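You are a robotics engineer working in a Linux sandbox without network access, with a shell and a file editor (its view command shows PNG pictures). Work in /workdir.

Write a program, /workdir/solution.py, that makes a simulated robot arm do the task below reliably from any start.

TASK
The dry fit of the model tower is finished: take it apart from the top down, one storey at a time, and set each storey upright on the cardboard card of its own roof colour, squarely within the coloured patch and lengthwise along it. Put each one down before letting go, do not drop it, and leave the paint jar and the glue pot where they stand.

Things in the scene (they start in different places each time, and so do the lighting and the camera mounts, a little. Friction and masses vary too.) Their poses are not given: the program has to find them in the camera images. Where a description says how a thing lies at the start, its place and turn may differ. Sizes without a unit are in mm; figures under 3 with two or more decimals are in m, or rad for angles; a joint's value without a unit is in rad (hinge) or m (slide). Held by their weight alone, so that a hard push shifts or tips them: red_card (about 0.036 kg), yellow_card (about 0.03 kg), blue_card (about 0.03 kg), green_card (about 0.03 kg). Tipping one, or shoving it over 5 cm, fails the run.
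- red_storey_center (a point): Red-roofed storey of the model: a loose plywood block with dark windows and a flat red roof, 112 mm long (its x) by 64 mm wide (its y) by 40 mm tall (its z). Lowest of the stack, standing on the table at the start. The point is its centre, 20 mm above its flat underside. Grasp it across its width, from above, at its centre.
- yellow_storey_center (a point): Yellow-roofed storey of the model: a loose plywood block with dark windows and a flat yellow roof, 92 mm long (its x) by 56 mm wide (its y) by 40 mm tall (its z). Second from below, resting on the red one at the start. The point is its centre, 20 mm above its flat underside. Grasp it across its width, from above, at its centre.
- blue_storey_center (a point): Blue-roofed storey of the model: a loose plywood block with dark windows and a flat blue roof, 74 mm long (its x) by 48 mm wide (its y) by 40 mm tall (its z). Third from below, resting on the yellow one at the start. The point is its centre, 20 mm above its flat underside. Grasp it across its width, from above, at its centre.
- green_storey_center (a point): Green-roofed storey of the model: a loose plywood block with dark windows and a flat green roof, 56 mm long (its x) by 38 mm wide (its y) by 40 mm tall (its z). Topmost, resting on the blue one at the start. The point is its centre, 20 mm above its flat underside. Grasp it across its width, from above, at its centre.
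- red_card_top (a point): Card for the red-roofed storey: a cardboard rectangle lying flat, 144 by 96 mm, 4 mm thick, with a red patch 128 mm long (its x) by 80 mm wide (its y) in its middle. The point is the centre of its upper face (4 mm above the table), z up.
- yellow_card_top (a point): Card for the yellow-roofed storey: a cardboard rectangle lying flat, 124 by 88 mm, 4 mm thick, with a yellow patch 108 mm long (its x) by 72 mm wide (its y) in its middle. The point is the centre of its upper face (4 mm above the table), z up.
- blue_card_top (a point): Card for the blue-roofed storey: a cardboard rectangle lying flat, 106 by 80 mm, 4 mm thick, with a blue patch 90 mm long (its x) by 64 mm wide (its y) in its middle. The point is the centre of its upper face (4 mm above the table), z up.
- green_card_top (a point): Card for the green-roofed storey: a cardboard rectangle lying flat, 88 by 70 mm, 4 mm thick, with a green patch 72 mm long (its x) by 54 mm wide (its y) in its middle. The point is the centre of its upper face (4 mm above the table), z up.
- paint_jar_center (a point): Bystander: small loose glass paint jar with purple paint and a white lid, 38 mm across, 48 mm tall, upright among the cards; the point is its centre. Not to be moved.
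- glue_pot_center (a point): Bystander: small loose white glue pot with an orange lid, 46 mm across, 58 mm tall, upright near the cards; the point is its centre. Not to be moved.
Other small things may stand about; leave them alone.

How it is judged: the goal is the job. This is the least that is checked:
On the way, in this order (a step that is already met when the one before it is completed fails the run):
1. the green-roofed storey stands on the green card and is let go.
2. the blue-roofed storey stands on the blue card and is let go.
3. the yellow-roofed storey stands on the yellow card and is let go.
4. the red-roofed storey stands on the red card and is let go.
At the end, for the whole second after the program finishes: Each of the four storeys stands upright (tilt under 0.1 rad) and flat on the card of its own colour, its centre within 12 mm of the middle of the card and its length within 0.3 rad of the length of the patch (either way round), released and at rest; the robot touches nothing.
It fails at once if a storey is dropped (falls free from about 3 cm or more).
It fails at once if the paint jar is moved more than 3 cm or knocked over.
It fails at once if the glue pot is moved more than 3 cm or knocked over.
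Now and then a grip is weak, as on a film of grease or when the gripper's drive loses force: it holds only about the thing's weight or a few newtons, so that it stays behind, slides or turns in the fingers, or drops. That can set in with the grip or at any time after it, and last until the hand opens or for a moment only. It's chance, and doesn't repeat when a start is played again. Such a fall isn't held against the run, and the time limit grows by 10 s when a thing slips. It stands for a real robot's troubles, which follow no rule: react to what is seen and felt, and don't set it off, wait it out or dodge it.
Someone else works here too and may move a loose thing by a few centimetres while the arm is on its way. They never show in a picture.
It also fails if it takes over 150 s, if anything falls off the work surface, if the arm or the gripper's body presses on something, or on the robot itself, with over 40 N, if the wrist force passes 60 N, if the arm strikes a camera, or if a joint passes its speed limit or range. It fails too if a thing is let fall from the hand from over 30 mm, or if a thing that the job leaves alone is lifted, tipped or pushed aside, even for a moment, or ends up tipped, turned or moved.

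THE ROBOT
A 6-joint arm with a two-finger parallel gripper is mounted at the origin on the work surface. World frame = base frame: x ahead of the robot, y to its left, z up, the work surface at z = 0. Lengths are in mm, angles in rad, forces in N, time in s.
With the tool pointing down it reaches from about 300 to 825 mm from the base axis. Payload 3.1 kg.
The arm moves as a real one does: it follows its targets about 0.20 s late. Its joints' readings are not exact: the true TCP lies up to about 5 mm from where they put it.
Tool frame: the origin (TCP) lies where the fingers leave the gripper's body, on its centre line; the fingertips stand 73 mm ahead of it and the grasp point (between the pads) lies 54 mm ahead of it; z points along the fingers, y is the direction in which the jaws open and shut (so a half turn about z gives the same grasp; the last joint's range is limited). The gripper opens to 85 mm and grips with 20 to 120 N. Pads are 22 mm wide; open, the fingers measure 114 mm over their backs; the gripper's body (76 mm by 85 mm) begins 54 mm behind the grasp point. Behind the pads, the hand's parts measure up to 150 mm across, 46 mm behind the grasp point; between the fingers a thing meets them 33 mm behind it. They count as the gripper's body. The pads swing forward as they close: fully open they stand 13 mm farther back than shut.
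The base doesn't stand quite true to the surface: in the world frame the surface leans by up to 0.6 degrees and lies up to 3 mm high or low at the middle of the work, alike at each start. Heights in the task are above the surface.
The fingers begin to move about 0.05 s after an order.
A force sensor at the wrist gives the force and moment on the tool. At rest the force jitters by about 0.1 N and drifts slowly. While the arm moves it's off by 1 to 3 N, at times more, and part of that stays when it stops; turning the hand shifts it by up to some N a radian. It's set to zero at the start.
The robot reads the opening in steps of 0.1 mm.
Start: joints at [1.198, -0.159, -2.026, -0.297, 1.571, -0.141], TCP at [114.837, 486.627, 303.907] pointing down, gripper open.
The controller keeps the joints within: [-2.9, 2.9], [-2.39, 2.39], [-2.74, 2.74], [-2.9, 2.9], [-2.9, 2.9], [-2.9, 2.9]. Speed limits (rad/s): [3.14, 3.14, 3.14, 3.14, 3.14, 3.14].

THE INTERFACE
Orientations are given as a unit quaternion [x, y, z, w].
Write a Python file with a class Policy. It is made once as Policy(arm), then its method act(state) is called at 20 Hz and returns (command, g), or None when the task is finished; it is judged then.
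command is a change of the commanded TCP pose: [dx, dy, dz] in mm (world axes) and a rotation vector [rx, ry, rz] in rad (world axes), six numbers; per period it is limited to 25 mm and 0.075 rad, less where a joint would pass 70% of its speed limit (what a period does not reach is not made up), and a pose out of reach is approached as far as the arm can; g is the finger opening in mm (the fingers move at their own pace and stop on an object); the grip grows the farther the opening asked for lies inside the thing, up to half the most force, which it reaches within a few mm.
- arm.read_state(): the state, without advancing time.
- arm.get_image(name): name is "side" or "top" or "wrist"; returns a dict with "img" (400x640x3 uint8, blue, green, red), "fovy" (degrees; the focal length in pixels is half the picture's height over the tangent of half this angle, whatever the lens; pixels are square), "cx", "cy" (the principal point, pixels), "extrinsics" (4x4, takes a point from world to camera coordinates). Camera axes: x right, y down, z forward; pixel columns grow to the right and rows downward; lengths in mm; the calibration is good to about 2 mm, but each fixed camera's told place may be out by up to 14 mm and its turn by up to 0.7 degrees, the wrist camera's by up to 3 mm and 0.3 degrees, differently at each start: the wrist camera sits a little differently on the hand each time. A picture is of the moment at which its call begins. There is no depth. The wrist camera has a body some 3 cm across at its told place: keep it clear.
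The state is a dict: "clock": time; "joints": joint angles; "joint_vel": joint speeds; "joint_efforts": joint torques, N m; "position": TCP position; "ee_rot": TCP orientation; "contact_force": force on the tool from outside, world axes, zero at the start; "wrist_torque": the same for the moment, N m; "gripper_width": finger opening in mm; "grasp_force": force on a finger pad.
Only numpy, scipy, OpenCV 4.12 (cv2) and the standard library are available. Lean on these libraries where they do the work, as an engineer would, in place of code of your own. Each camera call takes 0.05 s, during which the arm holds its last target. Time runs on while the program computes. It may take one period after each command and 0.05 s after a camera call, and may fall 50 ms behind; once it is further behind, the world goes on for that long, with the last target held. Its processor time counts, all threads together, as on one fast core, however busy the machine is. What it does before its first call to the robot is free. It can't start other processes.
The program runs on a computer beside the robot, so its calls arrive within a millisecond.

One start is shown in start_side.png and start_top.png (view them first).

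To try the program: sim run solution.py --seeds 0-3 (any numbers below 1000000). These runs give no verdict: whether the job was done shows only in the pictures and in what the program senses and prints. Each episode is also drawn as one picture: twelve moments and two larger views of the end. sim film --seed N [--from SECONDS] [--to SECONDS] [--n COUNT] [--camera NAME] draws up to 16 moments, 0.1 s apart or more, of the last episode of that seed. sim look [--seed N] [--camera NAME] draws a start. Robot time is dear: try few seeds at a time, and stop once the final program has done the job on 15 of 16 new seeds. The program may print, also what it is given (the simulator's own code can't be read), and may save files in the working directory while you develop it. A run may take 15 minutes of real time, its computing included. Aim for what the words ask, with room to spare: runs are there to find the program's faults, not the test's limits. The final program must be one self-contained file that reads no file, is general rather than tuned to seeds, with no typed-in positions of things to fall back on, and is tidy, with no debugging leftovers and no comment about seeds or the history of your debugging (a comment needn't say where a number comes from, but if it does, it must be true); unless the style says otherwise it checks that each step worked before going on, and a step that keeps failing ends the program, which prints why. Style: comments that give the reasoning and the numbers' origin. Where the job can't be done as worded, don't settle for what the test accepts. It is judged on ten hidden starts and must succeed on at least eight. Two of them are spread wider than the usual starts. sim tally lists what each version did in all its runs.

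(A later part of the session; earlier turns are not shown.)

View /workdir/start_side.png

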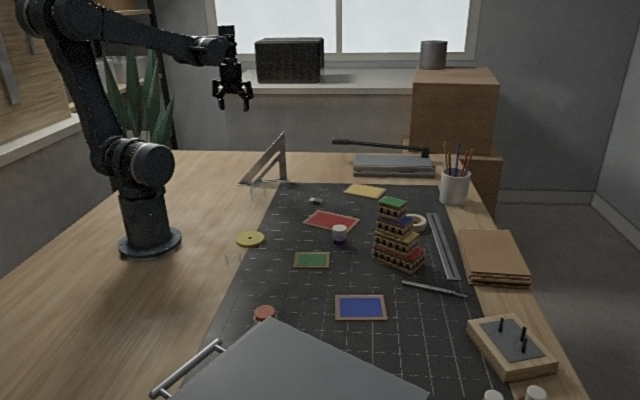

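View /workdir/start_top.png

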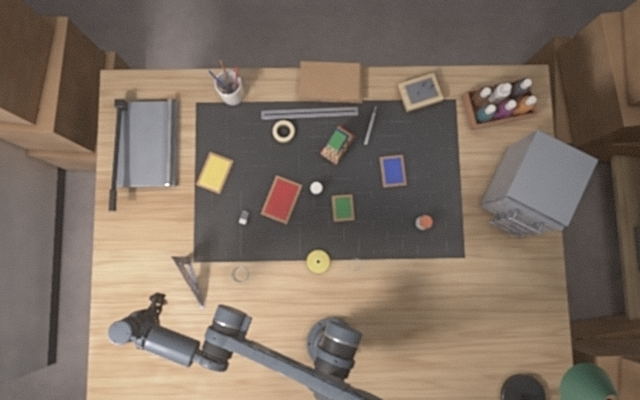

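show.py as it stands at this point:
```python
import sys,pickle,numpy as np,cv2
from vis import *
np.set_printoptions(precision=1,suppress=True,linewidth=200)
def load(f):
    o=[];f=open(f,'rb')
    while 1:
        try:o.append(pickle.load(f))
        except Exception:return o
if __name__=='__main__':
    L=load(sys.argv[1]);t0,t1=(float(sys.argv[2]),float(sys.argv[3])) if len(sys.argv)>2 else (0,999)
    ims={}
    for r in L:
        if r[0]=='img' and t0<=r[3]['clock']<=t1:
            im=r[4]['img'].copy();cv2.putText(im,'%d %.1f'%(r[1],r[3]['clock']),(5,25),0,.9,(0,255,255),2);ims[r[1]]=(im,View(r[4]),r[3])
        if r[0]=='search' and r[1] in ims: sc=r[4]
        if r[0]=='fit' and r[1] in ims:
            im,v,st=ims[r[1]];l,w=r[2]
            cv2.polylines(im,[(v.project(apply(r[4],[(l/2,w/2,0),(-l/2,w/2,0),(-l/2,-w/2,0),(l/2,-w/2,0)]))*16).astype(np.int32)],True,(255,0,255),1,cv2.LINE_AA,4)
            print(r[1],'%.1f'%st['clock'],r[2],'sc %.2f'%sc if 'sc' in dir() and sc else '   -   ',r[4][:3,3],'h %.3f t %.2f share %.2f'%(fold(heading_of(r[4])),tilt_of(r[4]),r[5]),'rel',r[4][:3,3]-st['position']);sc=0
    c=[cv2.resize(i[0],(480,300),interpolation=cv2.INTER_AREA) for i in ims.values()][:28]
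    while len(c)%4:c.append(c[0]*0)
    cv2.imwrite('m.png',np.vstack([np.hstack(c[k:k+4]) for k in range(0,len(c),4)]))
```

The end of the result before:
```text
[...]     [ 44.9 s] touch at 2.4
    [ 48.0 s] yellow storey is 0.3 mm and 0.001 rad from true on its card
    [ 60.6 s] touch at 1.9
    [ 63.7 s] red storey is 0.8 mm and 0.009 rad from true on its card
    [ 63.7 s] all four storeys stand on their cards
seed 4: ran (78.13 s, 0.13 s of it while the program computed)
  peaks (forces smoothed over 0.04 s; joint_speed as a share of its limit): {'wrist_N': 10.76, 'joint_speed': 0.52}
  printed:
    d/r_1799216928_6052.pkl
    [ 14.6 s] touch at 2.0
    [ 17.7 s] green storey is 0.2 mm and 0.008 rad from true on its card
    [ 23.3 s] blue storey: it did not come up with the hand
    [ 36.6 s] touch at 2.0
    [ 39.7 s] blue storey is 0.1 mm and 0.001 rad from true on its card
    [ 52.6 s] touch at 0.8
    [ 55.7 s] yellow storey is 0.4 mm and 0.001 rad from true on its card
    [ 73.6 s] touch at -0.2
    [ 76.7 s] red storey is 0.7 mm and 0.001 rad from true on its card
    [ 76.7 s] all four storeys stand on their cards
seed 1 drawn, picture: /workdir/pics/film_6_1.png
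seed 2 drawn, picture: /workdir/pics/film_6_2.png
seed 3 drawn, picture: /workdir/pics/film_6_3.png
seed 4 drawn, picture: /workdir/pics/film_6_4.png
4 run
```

```bash
cd /workdir; python3 show.py d/r_1799216928_7297.pkl 20 32; cp m.png m1.png;  python3 show.py d/r_1799216928_6052.pkl 19 30; cp m.png m2.png; python3 show.py d/r_1799216929_3289.pkl 55 80; python3 -c "
import cv2,numpy as np
cv2.imwrite('m.png',np.vstack([cv2.imread(f) for f in ('m1.png','m2.png','m.png')]))"
```

View /workdir/m.png

```text
9 21.7 (74, 48) sc 0.95 [513.6 265.4 118.8] h 1.488 t 0.00 share 0.96 rel [   2.7   27.7 -141.2]
10 22.7 (74, 48) sc 0.89 [513.4 265.  120.1] h 1.492 t 0.00 share 0.98 rel [ -0.2   0.1 -90.2]
11 24.3 (74, 48)    -    [512.4 265.2 120.6] h 1.488 t 0.00 share 0.57 rel [ -1.2  -0.1 -38.1]
12 25.0 (74, 48)    -    [511.1 264.9 137.5] h 1.488 t 0.00 share 0.00 rel [ -1.4  -0.2 -38.1]
13 28.9 (74, 48) sc 0.95 [512.3 265.5 119.4] h 1.500 t 0.00 share 0.89 rel [   1.7   34.5 -139.4]
14 29.9 (74, 48) sc 0.88 [512.3 265.  120.2] h 1.496 t 0.00 share 1.00 rel [  0.1  -0.5 -90.3]
15 31.6 (74, 48)    -    [511.2 265.2 120.6] h 1.490 t 0.00 share 0.60 rel [ -1.2  -0.4 -38.2]
9 20.0 (74, 48) sc 0.87 [547.3 393.8 116.2] h -0.714 t 0.00 share 0.99 rel [  20.6  -16.8 -143.4]
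10 21.0 (74, 48) sc 0.88 [547.3 394.  117.4] h -0.715 t 0.00 share 0.93 rel [  0.1  -0.1 -89.9]
11 22.6 (74, 48)    -    [547.5 392.9 117.5] h -0.711 t 0.00 share 0.53 rel [ -0.   -1.3 -38.4]
12 23.3 (74, 48)    -    [546.6 392.1 134.1] h -0.713 t 0.00 share 0.00 rel [ -0.2  -1.3 -38.4]
13 27.2 (74, 48) sc 0.83 [547.5 392.7 118.7] h -0.713 t 0.00 share 0.89 rel [  26.2  -23.8 -137.4]
14 28.3 (74, 48) sc 0.91 [546.4 393.2 117.3] h -0.709 t 0.00 share 0.91 rel [ -1.8   1.3 -92.1]
15 30.0 (74, 48)    -    [546.6 392.2 117.5] h -0.709 t 0.00 share 0.51 rel [  0.1  -1.3 -38.4]
25 55.7 (112, 64)    -    [489.8 215.6  40.4] h -1.512 t 0.00 share 0.54 rel [  1.1   0.6 -38.2]
26 56.4 (112, 64)    -    [487.6 215.   57.1] h -1.513 t 0.01 share 0.55 rel [  0.8   0.5 -38.4]
27 60.7 (112, 64)    -    [ 411.7 -362.   115.2] h -0.391 t 0.00 share 0.53 rel [ -0.3  -0.7 -38.2]
27 60.7 (128, 80) sc 0.42 [ 456.8 -388.8   -4.2] h -0.360 t 0.00 share 1.00 rel [  44.8  -27.5 -157.6]
28 62.7 (128, 80) sc 0.31 [ 457.2 -388.    -1.3] h -0.357 t 0.00 share 0.57 rel [  0.1  -0.  -88.4]
29 64.4 (112, 64)    -    [ 396.3 -366.2  113.5] h -0.361 t 0.00 share 0.54 rel [ -0.8  -1.3 -39.7]
29 64.4 (128, 80) sc 0.55 [ 456.9 -388.8   -3.9] h -0.359 t 0.00 share 1.00 rel [  59.9  -23.9 -157.2]
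30 66.5 (128, 80) sc 0.31 [ 457.2 -388.    -1.2] h -0.356 t 0.00 share 0.58 rel [  0.   -0.1 -88.6]
31 68.3 (112, 64)    -    [ 396.5 -366.   113.6] h -0.363 t 0.00 share 0.53 rel [ -0.7  -1.2 -39.6]
31 68.3 (128, 80) sc 0.54 [ 456.9 -388.8   -3.9] h -0.358 t 0.00 share 1.00 rel [  59.7  -24.  -157.1]
32 70.4 (128, 80) sc 0.31 [ 457.2 -388.    -0.8] h -0.357 t 0.00 share 0.50 rel [  0.2   0.1 -88.3]
33 72.1 (112, 64)    -    [ 396.6 -366.1  113.5] h -0.360 t 0.00 share 0.54 rel [ -0.7  -1.3 -39.8]
33 72.1 (128, 80) sc 0.54 [ 456.9 -388.8   -3.9] h -0.359 t 0.00 share 1.00 rel [  59.6  -24.  -157.1]
34 74.2 (128, 80) sc 0.31 [ 457.1 -388.2   -1.7] h -0.358 t 0.00 share 0.56 rel [ -0.   -0.2 -89.1]
35 78.3 (112, 64) sc 0.77 [ 457.6 -387.6   39.1] h -0.352 t 0.00 share 0.89 rel [ -81.6  -80.  -151. ]
35 78.3 (128, 80) sc 0.36 [ 456.6 -386.8   -2.2] h -0.357 t 0.00 share 0.90 rel [ -82.6  -79.3 -192.3]
```

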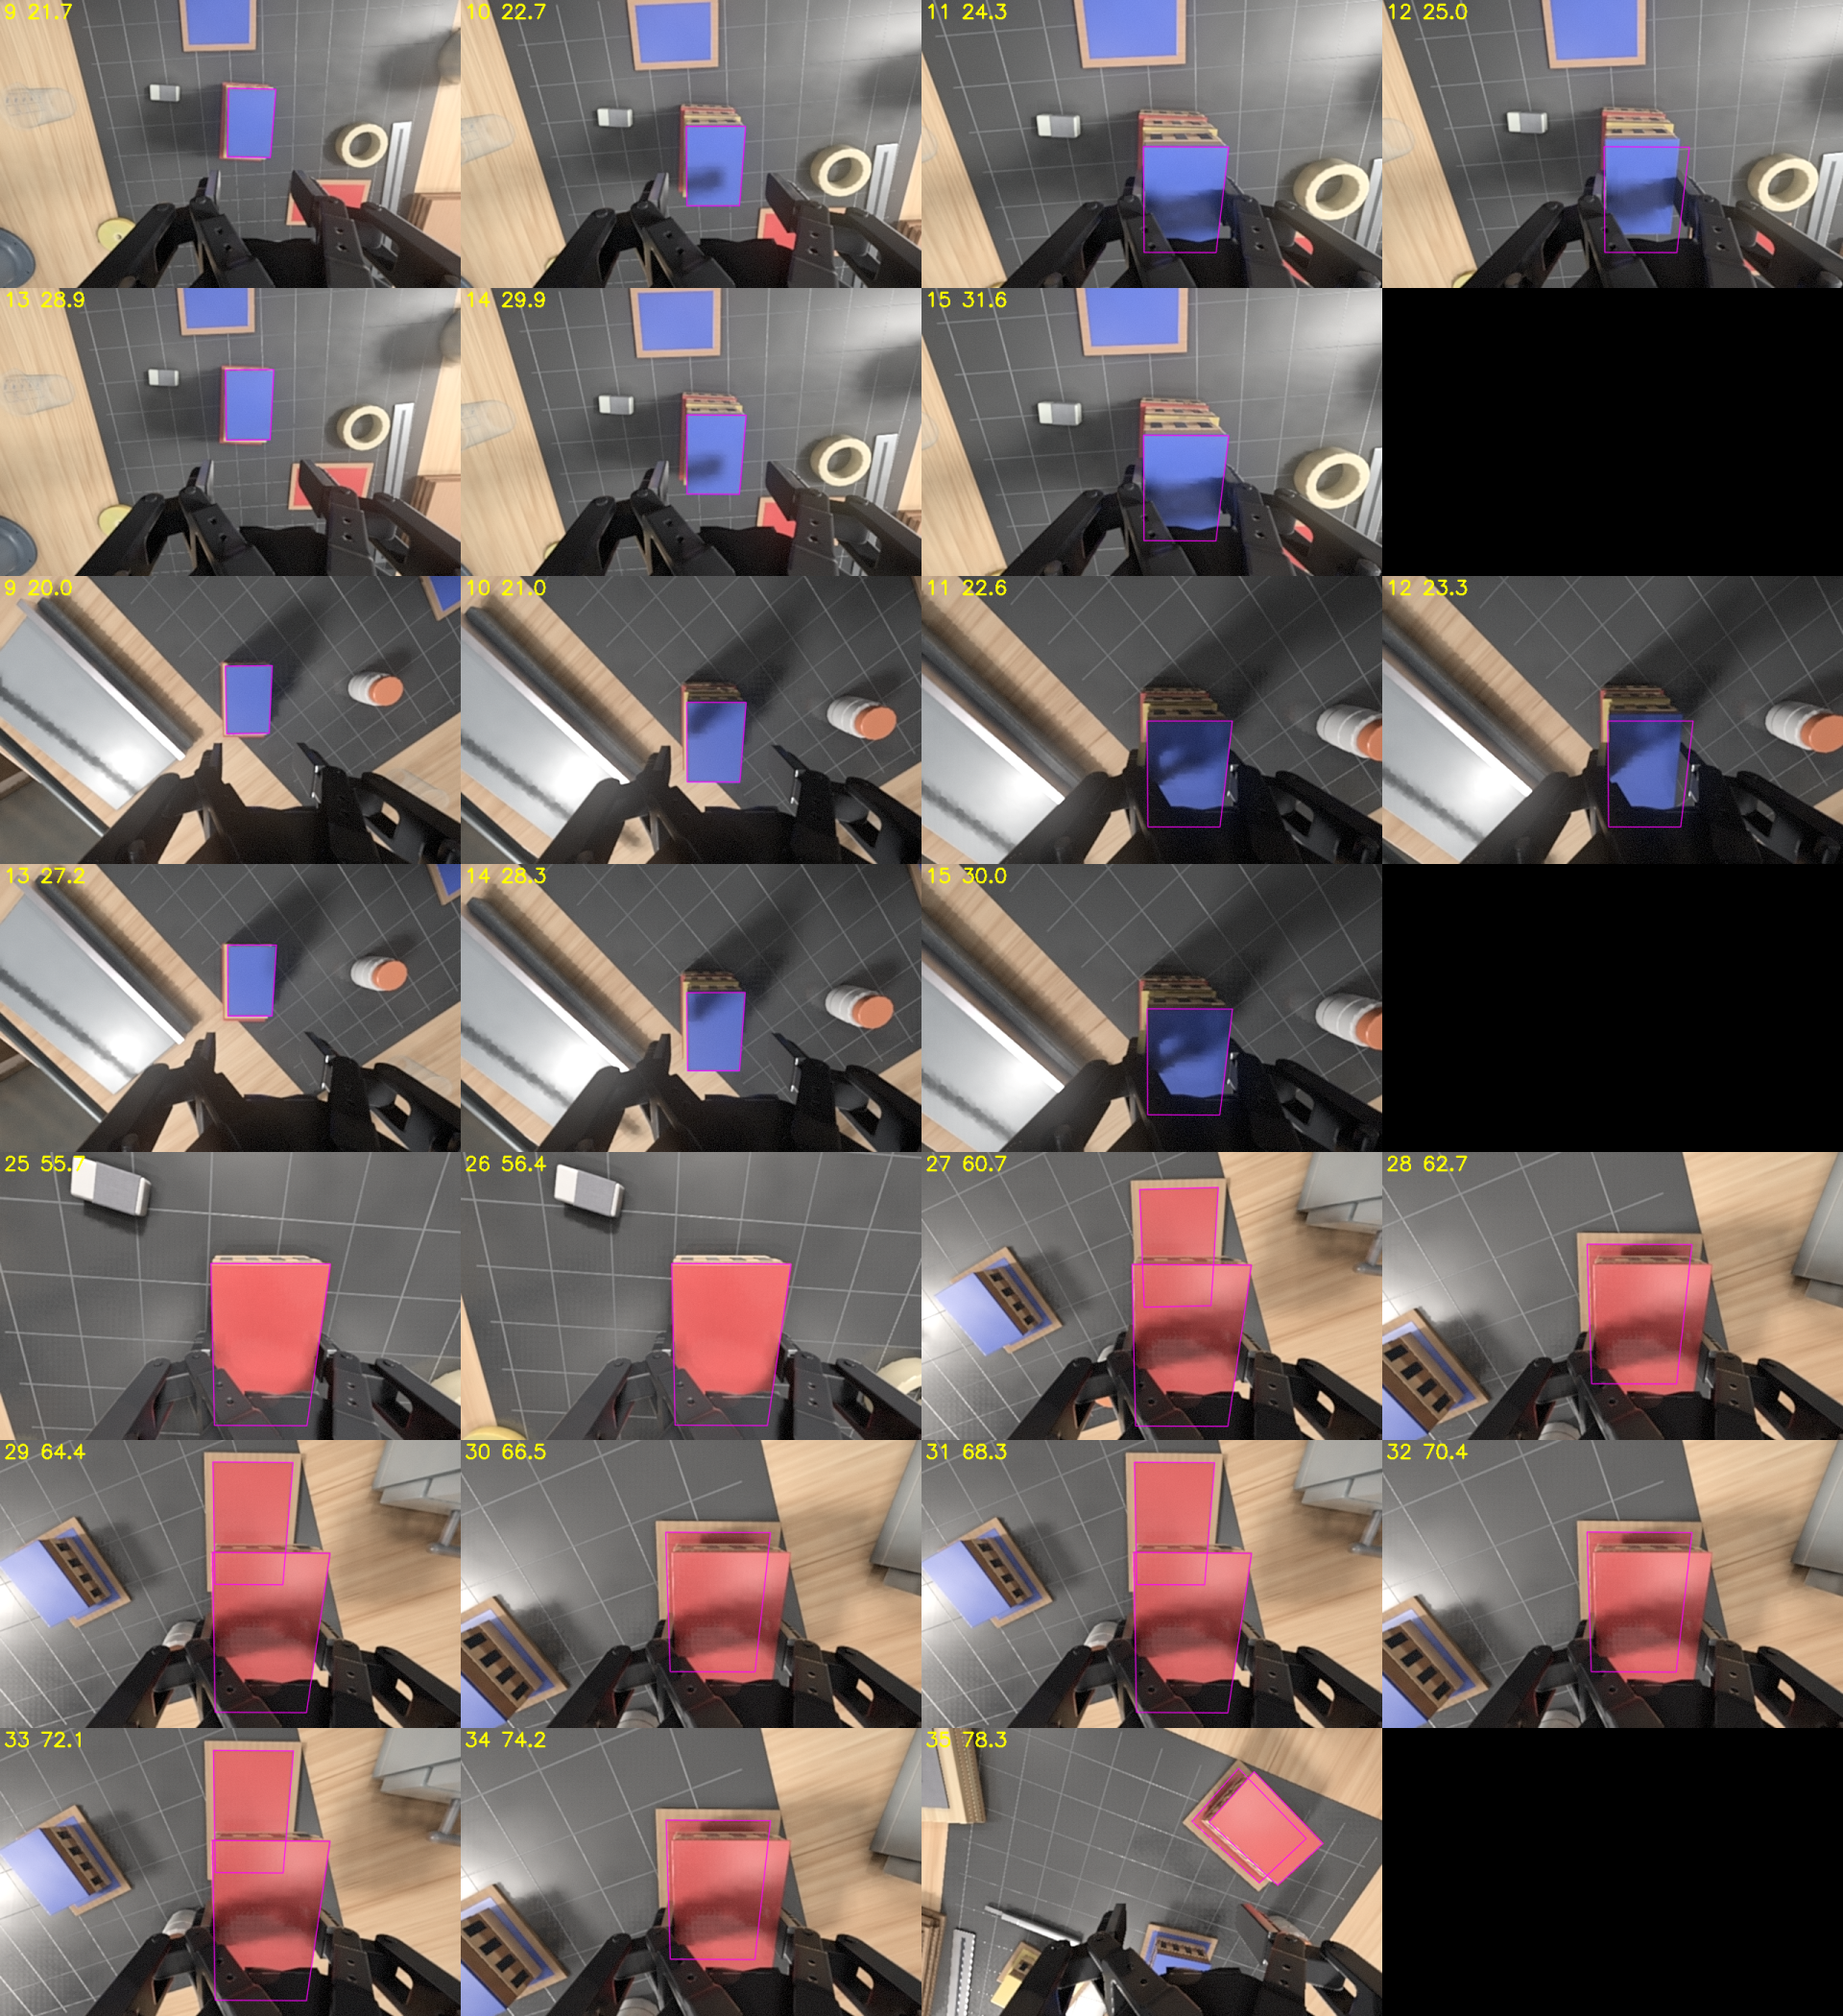

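```bash
cd /workdir; cat > st.py <<'E'
from show import *
L=load(sys.argv[1]);t0,t1=map(float,sys.argv[2:4]);k=int(sys.argv[4]) if len(sys.argv)>4 else 1
for r in [r for r in L if r[0]=='st' and t0<r[1]['clock']<t1][::k]: s=r[1];print('%.2f'%s['clock'],s['position'],r[2],s['contact_force'],'%.1f %.1f'%(s['gripper_width'],s['grasp_force']),r[3])
E
python3 st.py d/r_1799216928_7297.pkl 23.9 28 2; python3 st.py d/r_1799216928_6052.pkl 22.2 24 2; sim run dev.py --seeds 5-10
```

```text
23.91 [513.3 265.3 159. ] [513.4 265.  158.1] [0.5 0.5 0.1] 66.0 0.0 66
24.01 [513.3 265.3 158.5] [513.4 265.  158.1] [0.6 0.6 0.2] 66.0 0.0 33
24.11 [513.3 265.3 158.3] [513.4 265.  158.1] [0.6 0.5 0.1] 52.9 0.0 33
24.21 [513.6 265.4 158.7] [513.4 265.  158.1] [-2.4 -0.4 17.7] 47.3 64.5 33
24.31 [513.6 265.4 158.7] [513.4 265.  158.9] [ 0.1 -0.4  4.5] 47.2 62.5 33
24.46 [513.5 265.4 158.6] [513.4 265.  164.4] [0.7 0.4 0.5] 48.0 7.0 33
24.56 [513.4 265.3 158.5] [513.4 265.  171.7] [1.  0.7 1. ] 48.0 4.1 33
24.66 [511.3 264.6 158. ] [513.4 265.  177.2] [ 0.6  0.8 -1.4] 48.0 3.9 33
24.76 [510.6 264.3 163.2] [513.4 265.  178.1] [ 1.1  0.5 -1.5] 48.0 3.3 33
24.86 [511.8 264.9 170.8] [513.4 265.  178.1] [0.8 0.5 0.3] 48.0 2.6 33
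24.96 [512.4 265.1 174.7] [513.4 265.  178.1] [ 0.7  0.4 -0.5] 48.0 4.0 33
25.11 [512.7 265.2 176.7] [513.4 265.  176.9] [ 0.7  0.4 -0.3] 47.8 4.1 33
25.21 [512.9 265.2 177.1] [513.4 265.  175.7] [0.5 0.5 0.1] 47.8 4.1 33
25.31 [512.9 265.2 177.1] [513.4 265.  174.5] [ 0.6  0.4 -0.1] 47.8 4.1 33
25.41 [512.9 265.3 177.1] [513.4 265.  173.3] [ 0.6  0.6 -0.3] 47.8 4.1 33
25.51 [513.7 265.5 178.1] [513.4 265.  172.1] [ 0.6  0.5 -0.4] 47.8 4.0 33
25.61 [514.2 265.7 177.4] [513.4 265.  170.9] [0.2 0.4 0.8] 47.8 5.9 33
25.71 [514.6 265.9 176. ] [513.4 265.  169.7] [0.5 0.2 0.6] 47.8 5.5 33
25.81 [514.9 266.  174.5] [513.4 265.  168.5] [0.4 0.7 0.8] 48.0 3.9 33
25.91 [514.4 265.8 172.1] [513.4 265.  167.3] [1.  0.5 0.2] 48.0 2.5 33
26.01 [513.9 265.6 170. ] [513.4 265.  166.1] [1.  0.4 0.6] 48.0 3.7 33
26.11 [513.6 265.5 168.4] [513.4 265.  164.9] [1.1 0.4 0.5] 48.0 4.1 33
26.21 [513.5 265.5 166.9] [513.4 265.  163.7] [1.2 0.6 0.5] 48.0 4.3 33
26.31 [513.4 265.4 165.5] [513.4 265.  162.5] [1.2 0.4 0.5] 48.0 4.6 33
26.41 [513.3 265.4 164.3] [513.4 265.  161.3] [0.8 0.3 0.5] 48.0 4.8 33
26.51 [513.3 265.4 163. ] [513.4 265.  160.1] [0.8 0.5 0.5] 48.0 5.0 33
26.61 [513.2 265.4 161.8] [513.4 265.  158.9] [0.9 0.5 0.4] 48.0 4.2 33
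26.71 [513.2 265.4 160.5] [513.4 265.  157.7] [0.7 0.4 0.8] 48.0 4.1 33
26.81 [513.2 265.4 159.3] [513.4 265.  156.5] [0.9 0.3 0.7] 48.0 4.1 33
26.91 [513.2 265.4 158.1] [513.4 265.  155.3] [0.9 0.4 0.8] 48.0 4.1 33
27.01 [513.2 265.4 156.9] [513.4 265.  154.7] [1.  0.5 0.7] 48.0 4.1 64
27.11 [513.1 265.4 155.6] [513.4 265.  154.7] [0.4 0.2 0.2] 53.8 0.0 64
27.21 [513.1 265.2 154.9] [513.4 265.  154.7] [0.7 0.4 0.2] 64.0 0.0 64
27.31 [513.3 265.  154.7] [513.4 265.  154.7] [0.6 0.4 0.1] 64.0 0.0 64
27.41 [513.4 265.  154.7] [513.4 265.  158.2] [0.6 0.5 0.2] 64.0 0.0 64
27.51 [513.4 265.  154.7] [513.4 265.  167.1] [0.7 0.4 0.2] 64.0 0.0 64
27.61 [512.4 264.6 154.5] [513.4 265.  179. ] [ 0.7  0.5 -0.4] 64.0 0.0 64
27.71 [510.7 264.  159.2] [513.4 265.  191.5] [ 0.4  0.4 -0.8] 64.0 0.0 64
27.81 [511.9 264.5 171.6] [513.4 265.  202.2] [-0.2 -0.1  0.5] 64.0 0.0 64
27.91 [512.3 264.6 183.9] [513.4 265.  208.7] [ 0.3  0.2 -0. ] 64.0 0.0 64
22.23 [547.2 394.  156.8] [547.3 394.  155.4] [ 2.4  5.2 -0.2] 66.0 0.0 66
22.33 [547.3 394.1 156. ] [547.3 394.  155.4] [ 2.4  5.1 -0. ] 66.0 0.0 33
22.43 [547.3 394.  155.7] [547.3 394.  155.4] [2.4 5.3 0.1] 52.9 0.0 33
22.53 [547.5 394.1 155.9] [547.3 394.  155.4] [-0.5  3.3 15.4] 47.3 64.8 33
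22.63 [547.5 394.2 156. ] [547.3 394.  156.2] [2.2 5.  0.5] 47.3 62.2 33
22.78 [547.4 394.1 155.8] [547.3 394.  161.7] [ 2.1  5.1 -0.5] 48.0 6.3 33
22.88 [547.4 394.1 155.9] [547.3 394.  169. ] [2.8 5.1 0.7] 48.0 2.3 33
22.98 [545.8 393.3 154.5] [547.3 394.  174.5] [ 2.3  4.7 -1.2] 48.0 2.3 33
23.08 [544.9 392.8 159.1] [547.3 394.  175.4] [ 1.6  4.8 -0.7] 48.0 1.9 33
23.18 [545.9 393.2 167. ] [547.3 394.  175.4] [ 2.1  5.4 -0.1] 48.0 1.4 33
23.28 [546.8 393.3 171.6] [547.3 394.  175.4] [2.3 5.  0.1] 48.0 2.2 33
23.43 [547.  393.5 173.7] [547.3 394.  174.2] [ 2.1  4.9 -0.2] 48.0 2.3 33
23.53 [547.2 393.6 174.2] [547.3 394.  173. ] [ 2.   4.9 -0.1] 48.0 2.3 33
23.63 [547.2 393.6 174.2] [547.3 394.  171.8] [ 2.2  4.9 -0.1] 48.0 2.3 33
23.73 [547.2 393.6 174.2] [547.3 394.  170.6] [2.2 4.8 0.1] 48.0 2.3 33
23.83 [547.5 393.8 174.7] [547.3 394.  169.4] [ 2.2  4.7 -0.1] 48.0 2.3 33
23.93 [548.2 394.2 175.6] [547.3 394.  168.2] [ 1.9  4.7 -0. ] 48.0 2.6 33
seed 5: ran (72.92 s, 0.12 s of it while the program computed)
  peaks (forces smoothed over 0.04 s; joint_speed as a share of its limit): {'wrist_N': 7.63, 'joint_speed': 0.44}
  printed:
    d/r_1799217203_4903.pkl
    [ 13.8 s] touch at 4.3
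    [ 16.8 s] green storey is 1.0 mm and 0.008 rad from true on its card
    [ 29.0 s] touch at 1.9
    [ 32.3 s] blue storey is 0.7 mm and 0.004 rad from true on its card
    [ 43.2 s] touch at 1.7
    [ 46.3 s] yellow storey is 0.3 mm and 0.005 rad from true on its card
    [ 52.6 s] red storey: it did not come up with the hand
    [ 68.1 s] touch at 1.4
    [ 71.1 s] red storey is 0.5 mm and 0.014 rad from true on its card
    [ 71.1 s] all four storeys stand on their cards
seed 6: ran (61.81 s, 0.16 s of it while the program computed)
  peaks (forces smoothed over 0.04 s; joint_speed as a share of its limit): {'wrist_N': 9.08, 'joint_speed': 0.43}
  printed:
    d/r_1799217202_2597.pkl
    [ 14.0 s] touch at 2.6
    [ 17.0 s] green storey is 0.8 mm and 0.005 rad from true on its card
    [ 27.7 s] touch at 1.3
    [ 30.7 s] blue storey is 0.5 mm and 0.003 rad from true on its card
    [ 41.9 s] touch at 0.7
    [ 45.0 s] yellow storey is 0.6 mm and 0.005 rad from true on its card
    [ 57.5 s] touch at 1.4
    [ 60.5 s] red storey is 0.7 mm and 0.009 rad from true on its card
    [ 60.5 s] all four storeys stand on their cards
seed 7: ran (60.29 s, 0.09 s of it while the program computed)
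  peaks (forces smoothed over 0.04 s; joint_speed as a share of its limit): {'wrist_N': 10.88, 'joint_speed': 0.42}
  printed:
    d/r_1799217200_4691.pkl
    [ 12.7 s] touch at 1.6
    [ 15.9 s] green storey is 0.5 mm and 0.002 rad from true on its card
    [ 26.1 s] touch at 1.5
    [ 29.4 s] blue storey is 0.4 mm and 0.001 rad from true on its card
    [ 41.4 s] touch at 1.8
    [ 44.5 s] yellow storey is 0.2 mm and 0.001 rad from true on its card
    [ 55.8 s] touch at 3.0
    [ 58.9 s] red storey is 1.0 mm and 0.000 rad from true on its card
    [ 58.9 s] all four storeys stand on their cards
seed 8: ran (65.77 s, 0.12 s of it while the program computed)
  peaks (forces smoothed over 0.04 s; joint_speed as a share of its limit): {'wrist_N': 7.61, 'joint_speed': 0.45}; upsets: ['green_card was moved 16 mm at 10.8 s']
  printed:
    d/r_1799217200_1071.pkl
    [ 14.9 s] touch at 2.1
    [ 17.9 s] green storey is 0.4 mm and 0.013 rad from true on its card
    [ 31.0 s] touch at 2.6
    [ 34.2 s] blue storey is 0.1 mm and 0.007 rad from true on its card
    [ 47.2 s] touch at 1.7
    [ 50.3 s] yellow storey is 0.2 mm and 0.001 rad from true on its card
    [ 61.3 s] touch at 3.6
    [ 64.4 s] red storey is 0.8 mm and 0.004 rad from true on its card
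    [ 64.4 s] all four storeys stand on their cards
seed 9: ran (67.58 s, 0.08 s of it while the program computed)
  peaks (forces smoothed over 0.04 s; joint_speed as a share of its limit): {'wrist_N': 10.98, 'joint_speed': 0.43}; upsets: ['green_card was moved 22 mm at 8.2 s']
  printed:
    d/r_1799217363_6247.pkl
    [ 11.9 s] touch at 3.2
    [ 14.9 s] green storey is 0.9 mm and 0.003 rad from true on its card
    [ 26.7 s] touch at 1.3
    [ 29.8 s] blue storey is 0.2 mm and 0.000 rad from true on its card
    [ 41.1 s] touch at 2.0
    [ 44.1 s] yellow storey is 0.2 mm and 0.000 rad from true on its card
    [ 60.5 s] touch at 2.1
    [ 66.2 s] red storey is 0.3 mm and 0.002 rad from true on its card
    [ 66.2 s] all four storeys stand on their cards
seed 10: ran (68.16 s, 0.11 s of it while the program computed)
  peaks (forces smoothed over 0.04 s; joint_speed as a share of its limit): {'wrist_N': 10.02, 'joint_speed': 0.46}
  printed:
    d/r_1799217369_3055.pkl
    [ 15.6 s] touch at -5.0
    [ 18.7 s] green storey is 0.3 mm and 0.004 rad from true on its card
    [ 32.2 s] touch at 1.4
    [ 35.4 s] blue storey is 1.1 mm and 0.002 rad from true on its card
    [ 47.2 s] touch at 1.4
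    [ 50.3 s] yellow storey is 0.4 mm and 0.001 rad from true on its card
    [ 63.7 s] touch at 3.5
    [ 66.8 s] red storey is 0.9 mm and 0.008 rad from true on its card
    [ 66.8 s] all four storeys stand on their cards
seed 5 drawn, picture: /workdir/pics/film_12_5.png
seed 6 drawn, picture: /workdir/pics/film_12_6.png
seed 7 drawn, picture: /workdir/pics/film_12_7.png
seed 8 drawn, picture: /workdir/pics/film_12_8.png
seed 9 drawn, picture: /workdir/pics/film_12_9.png
seed 10 drawn, picture: /workdir/pics/film_12_10.png
6 run
```

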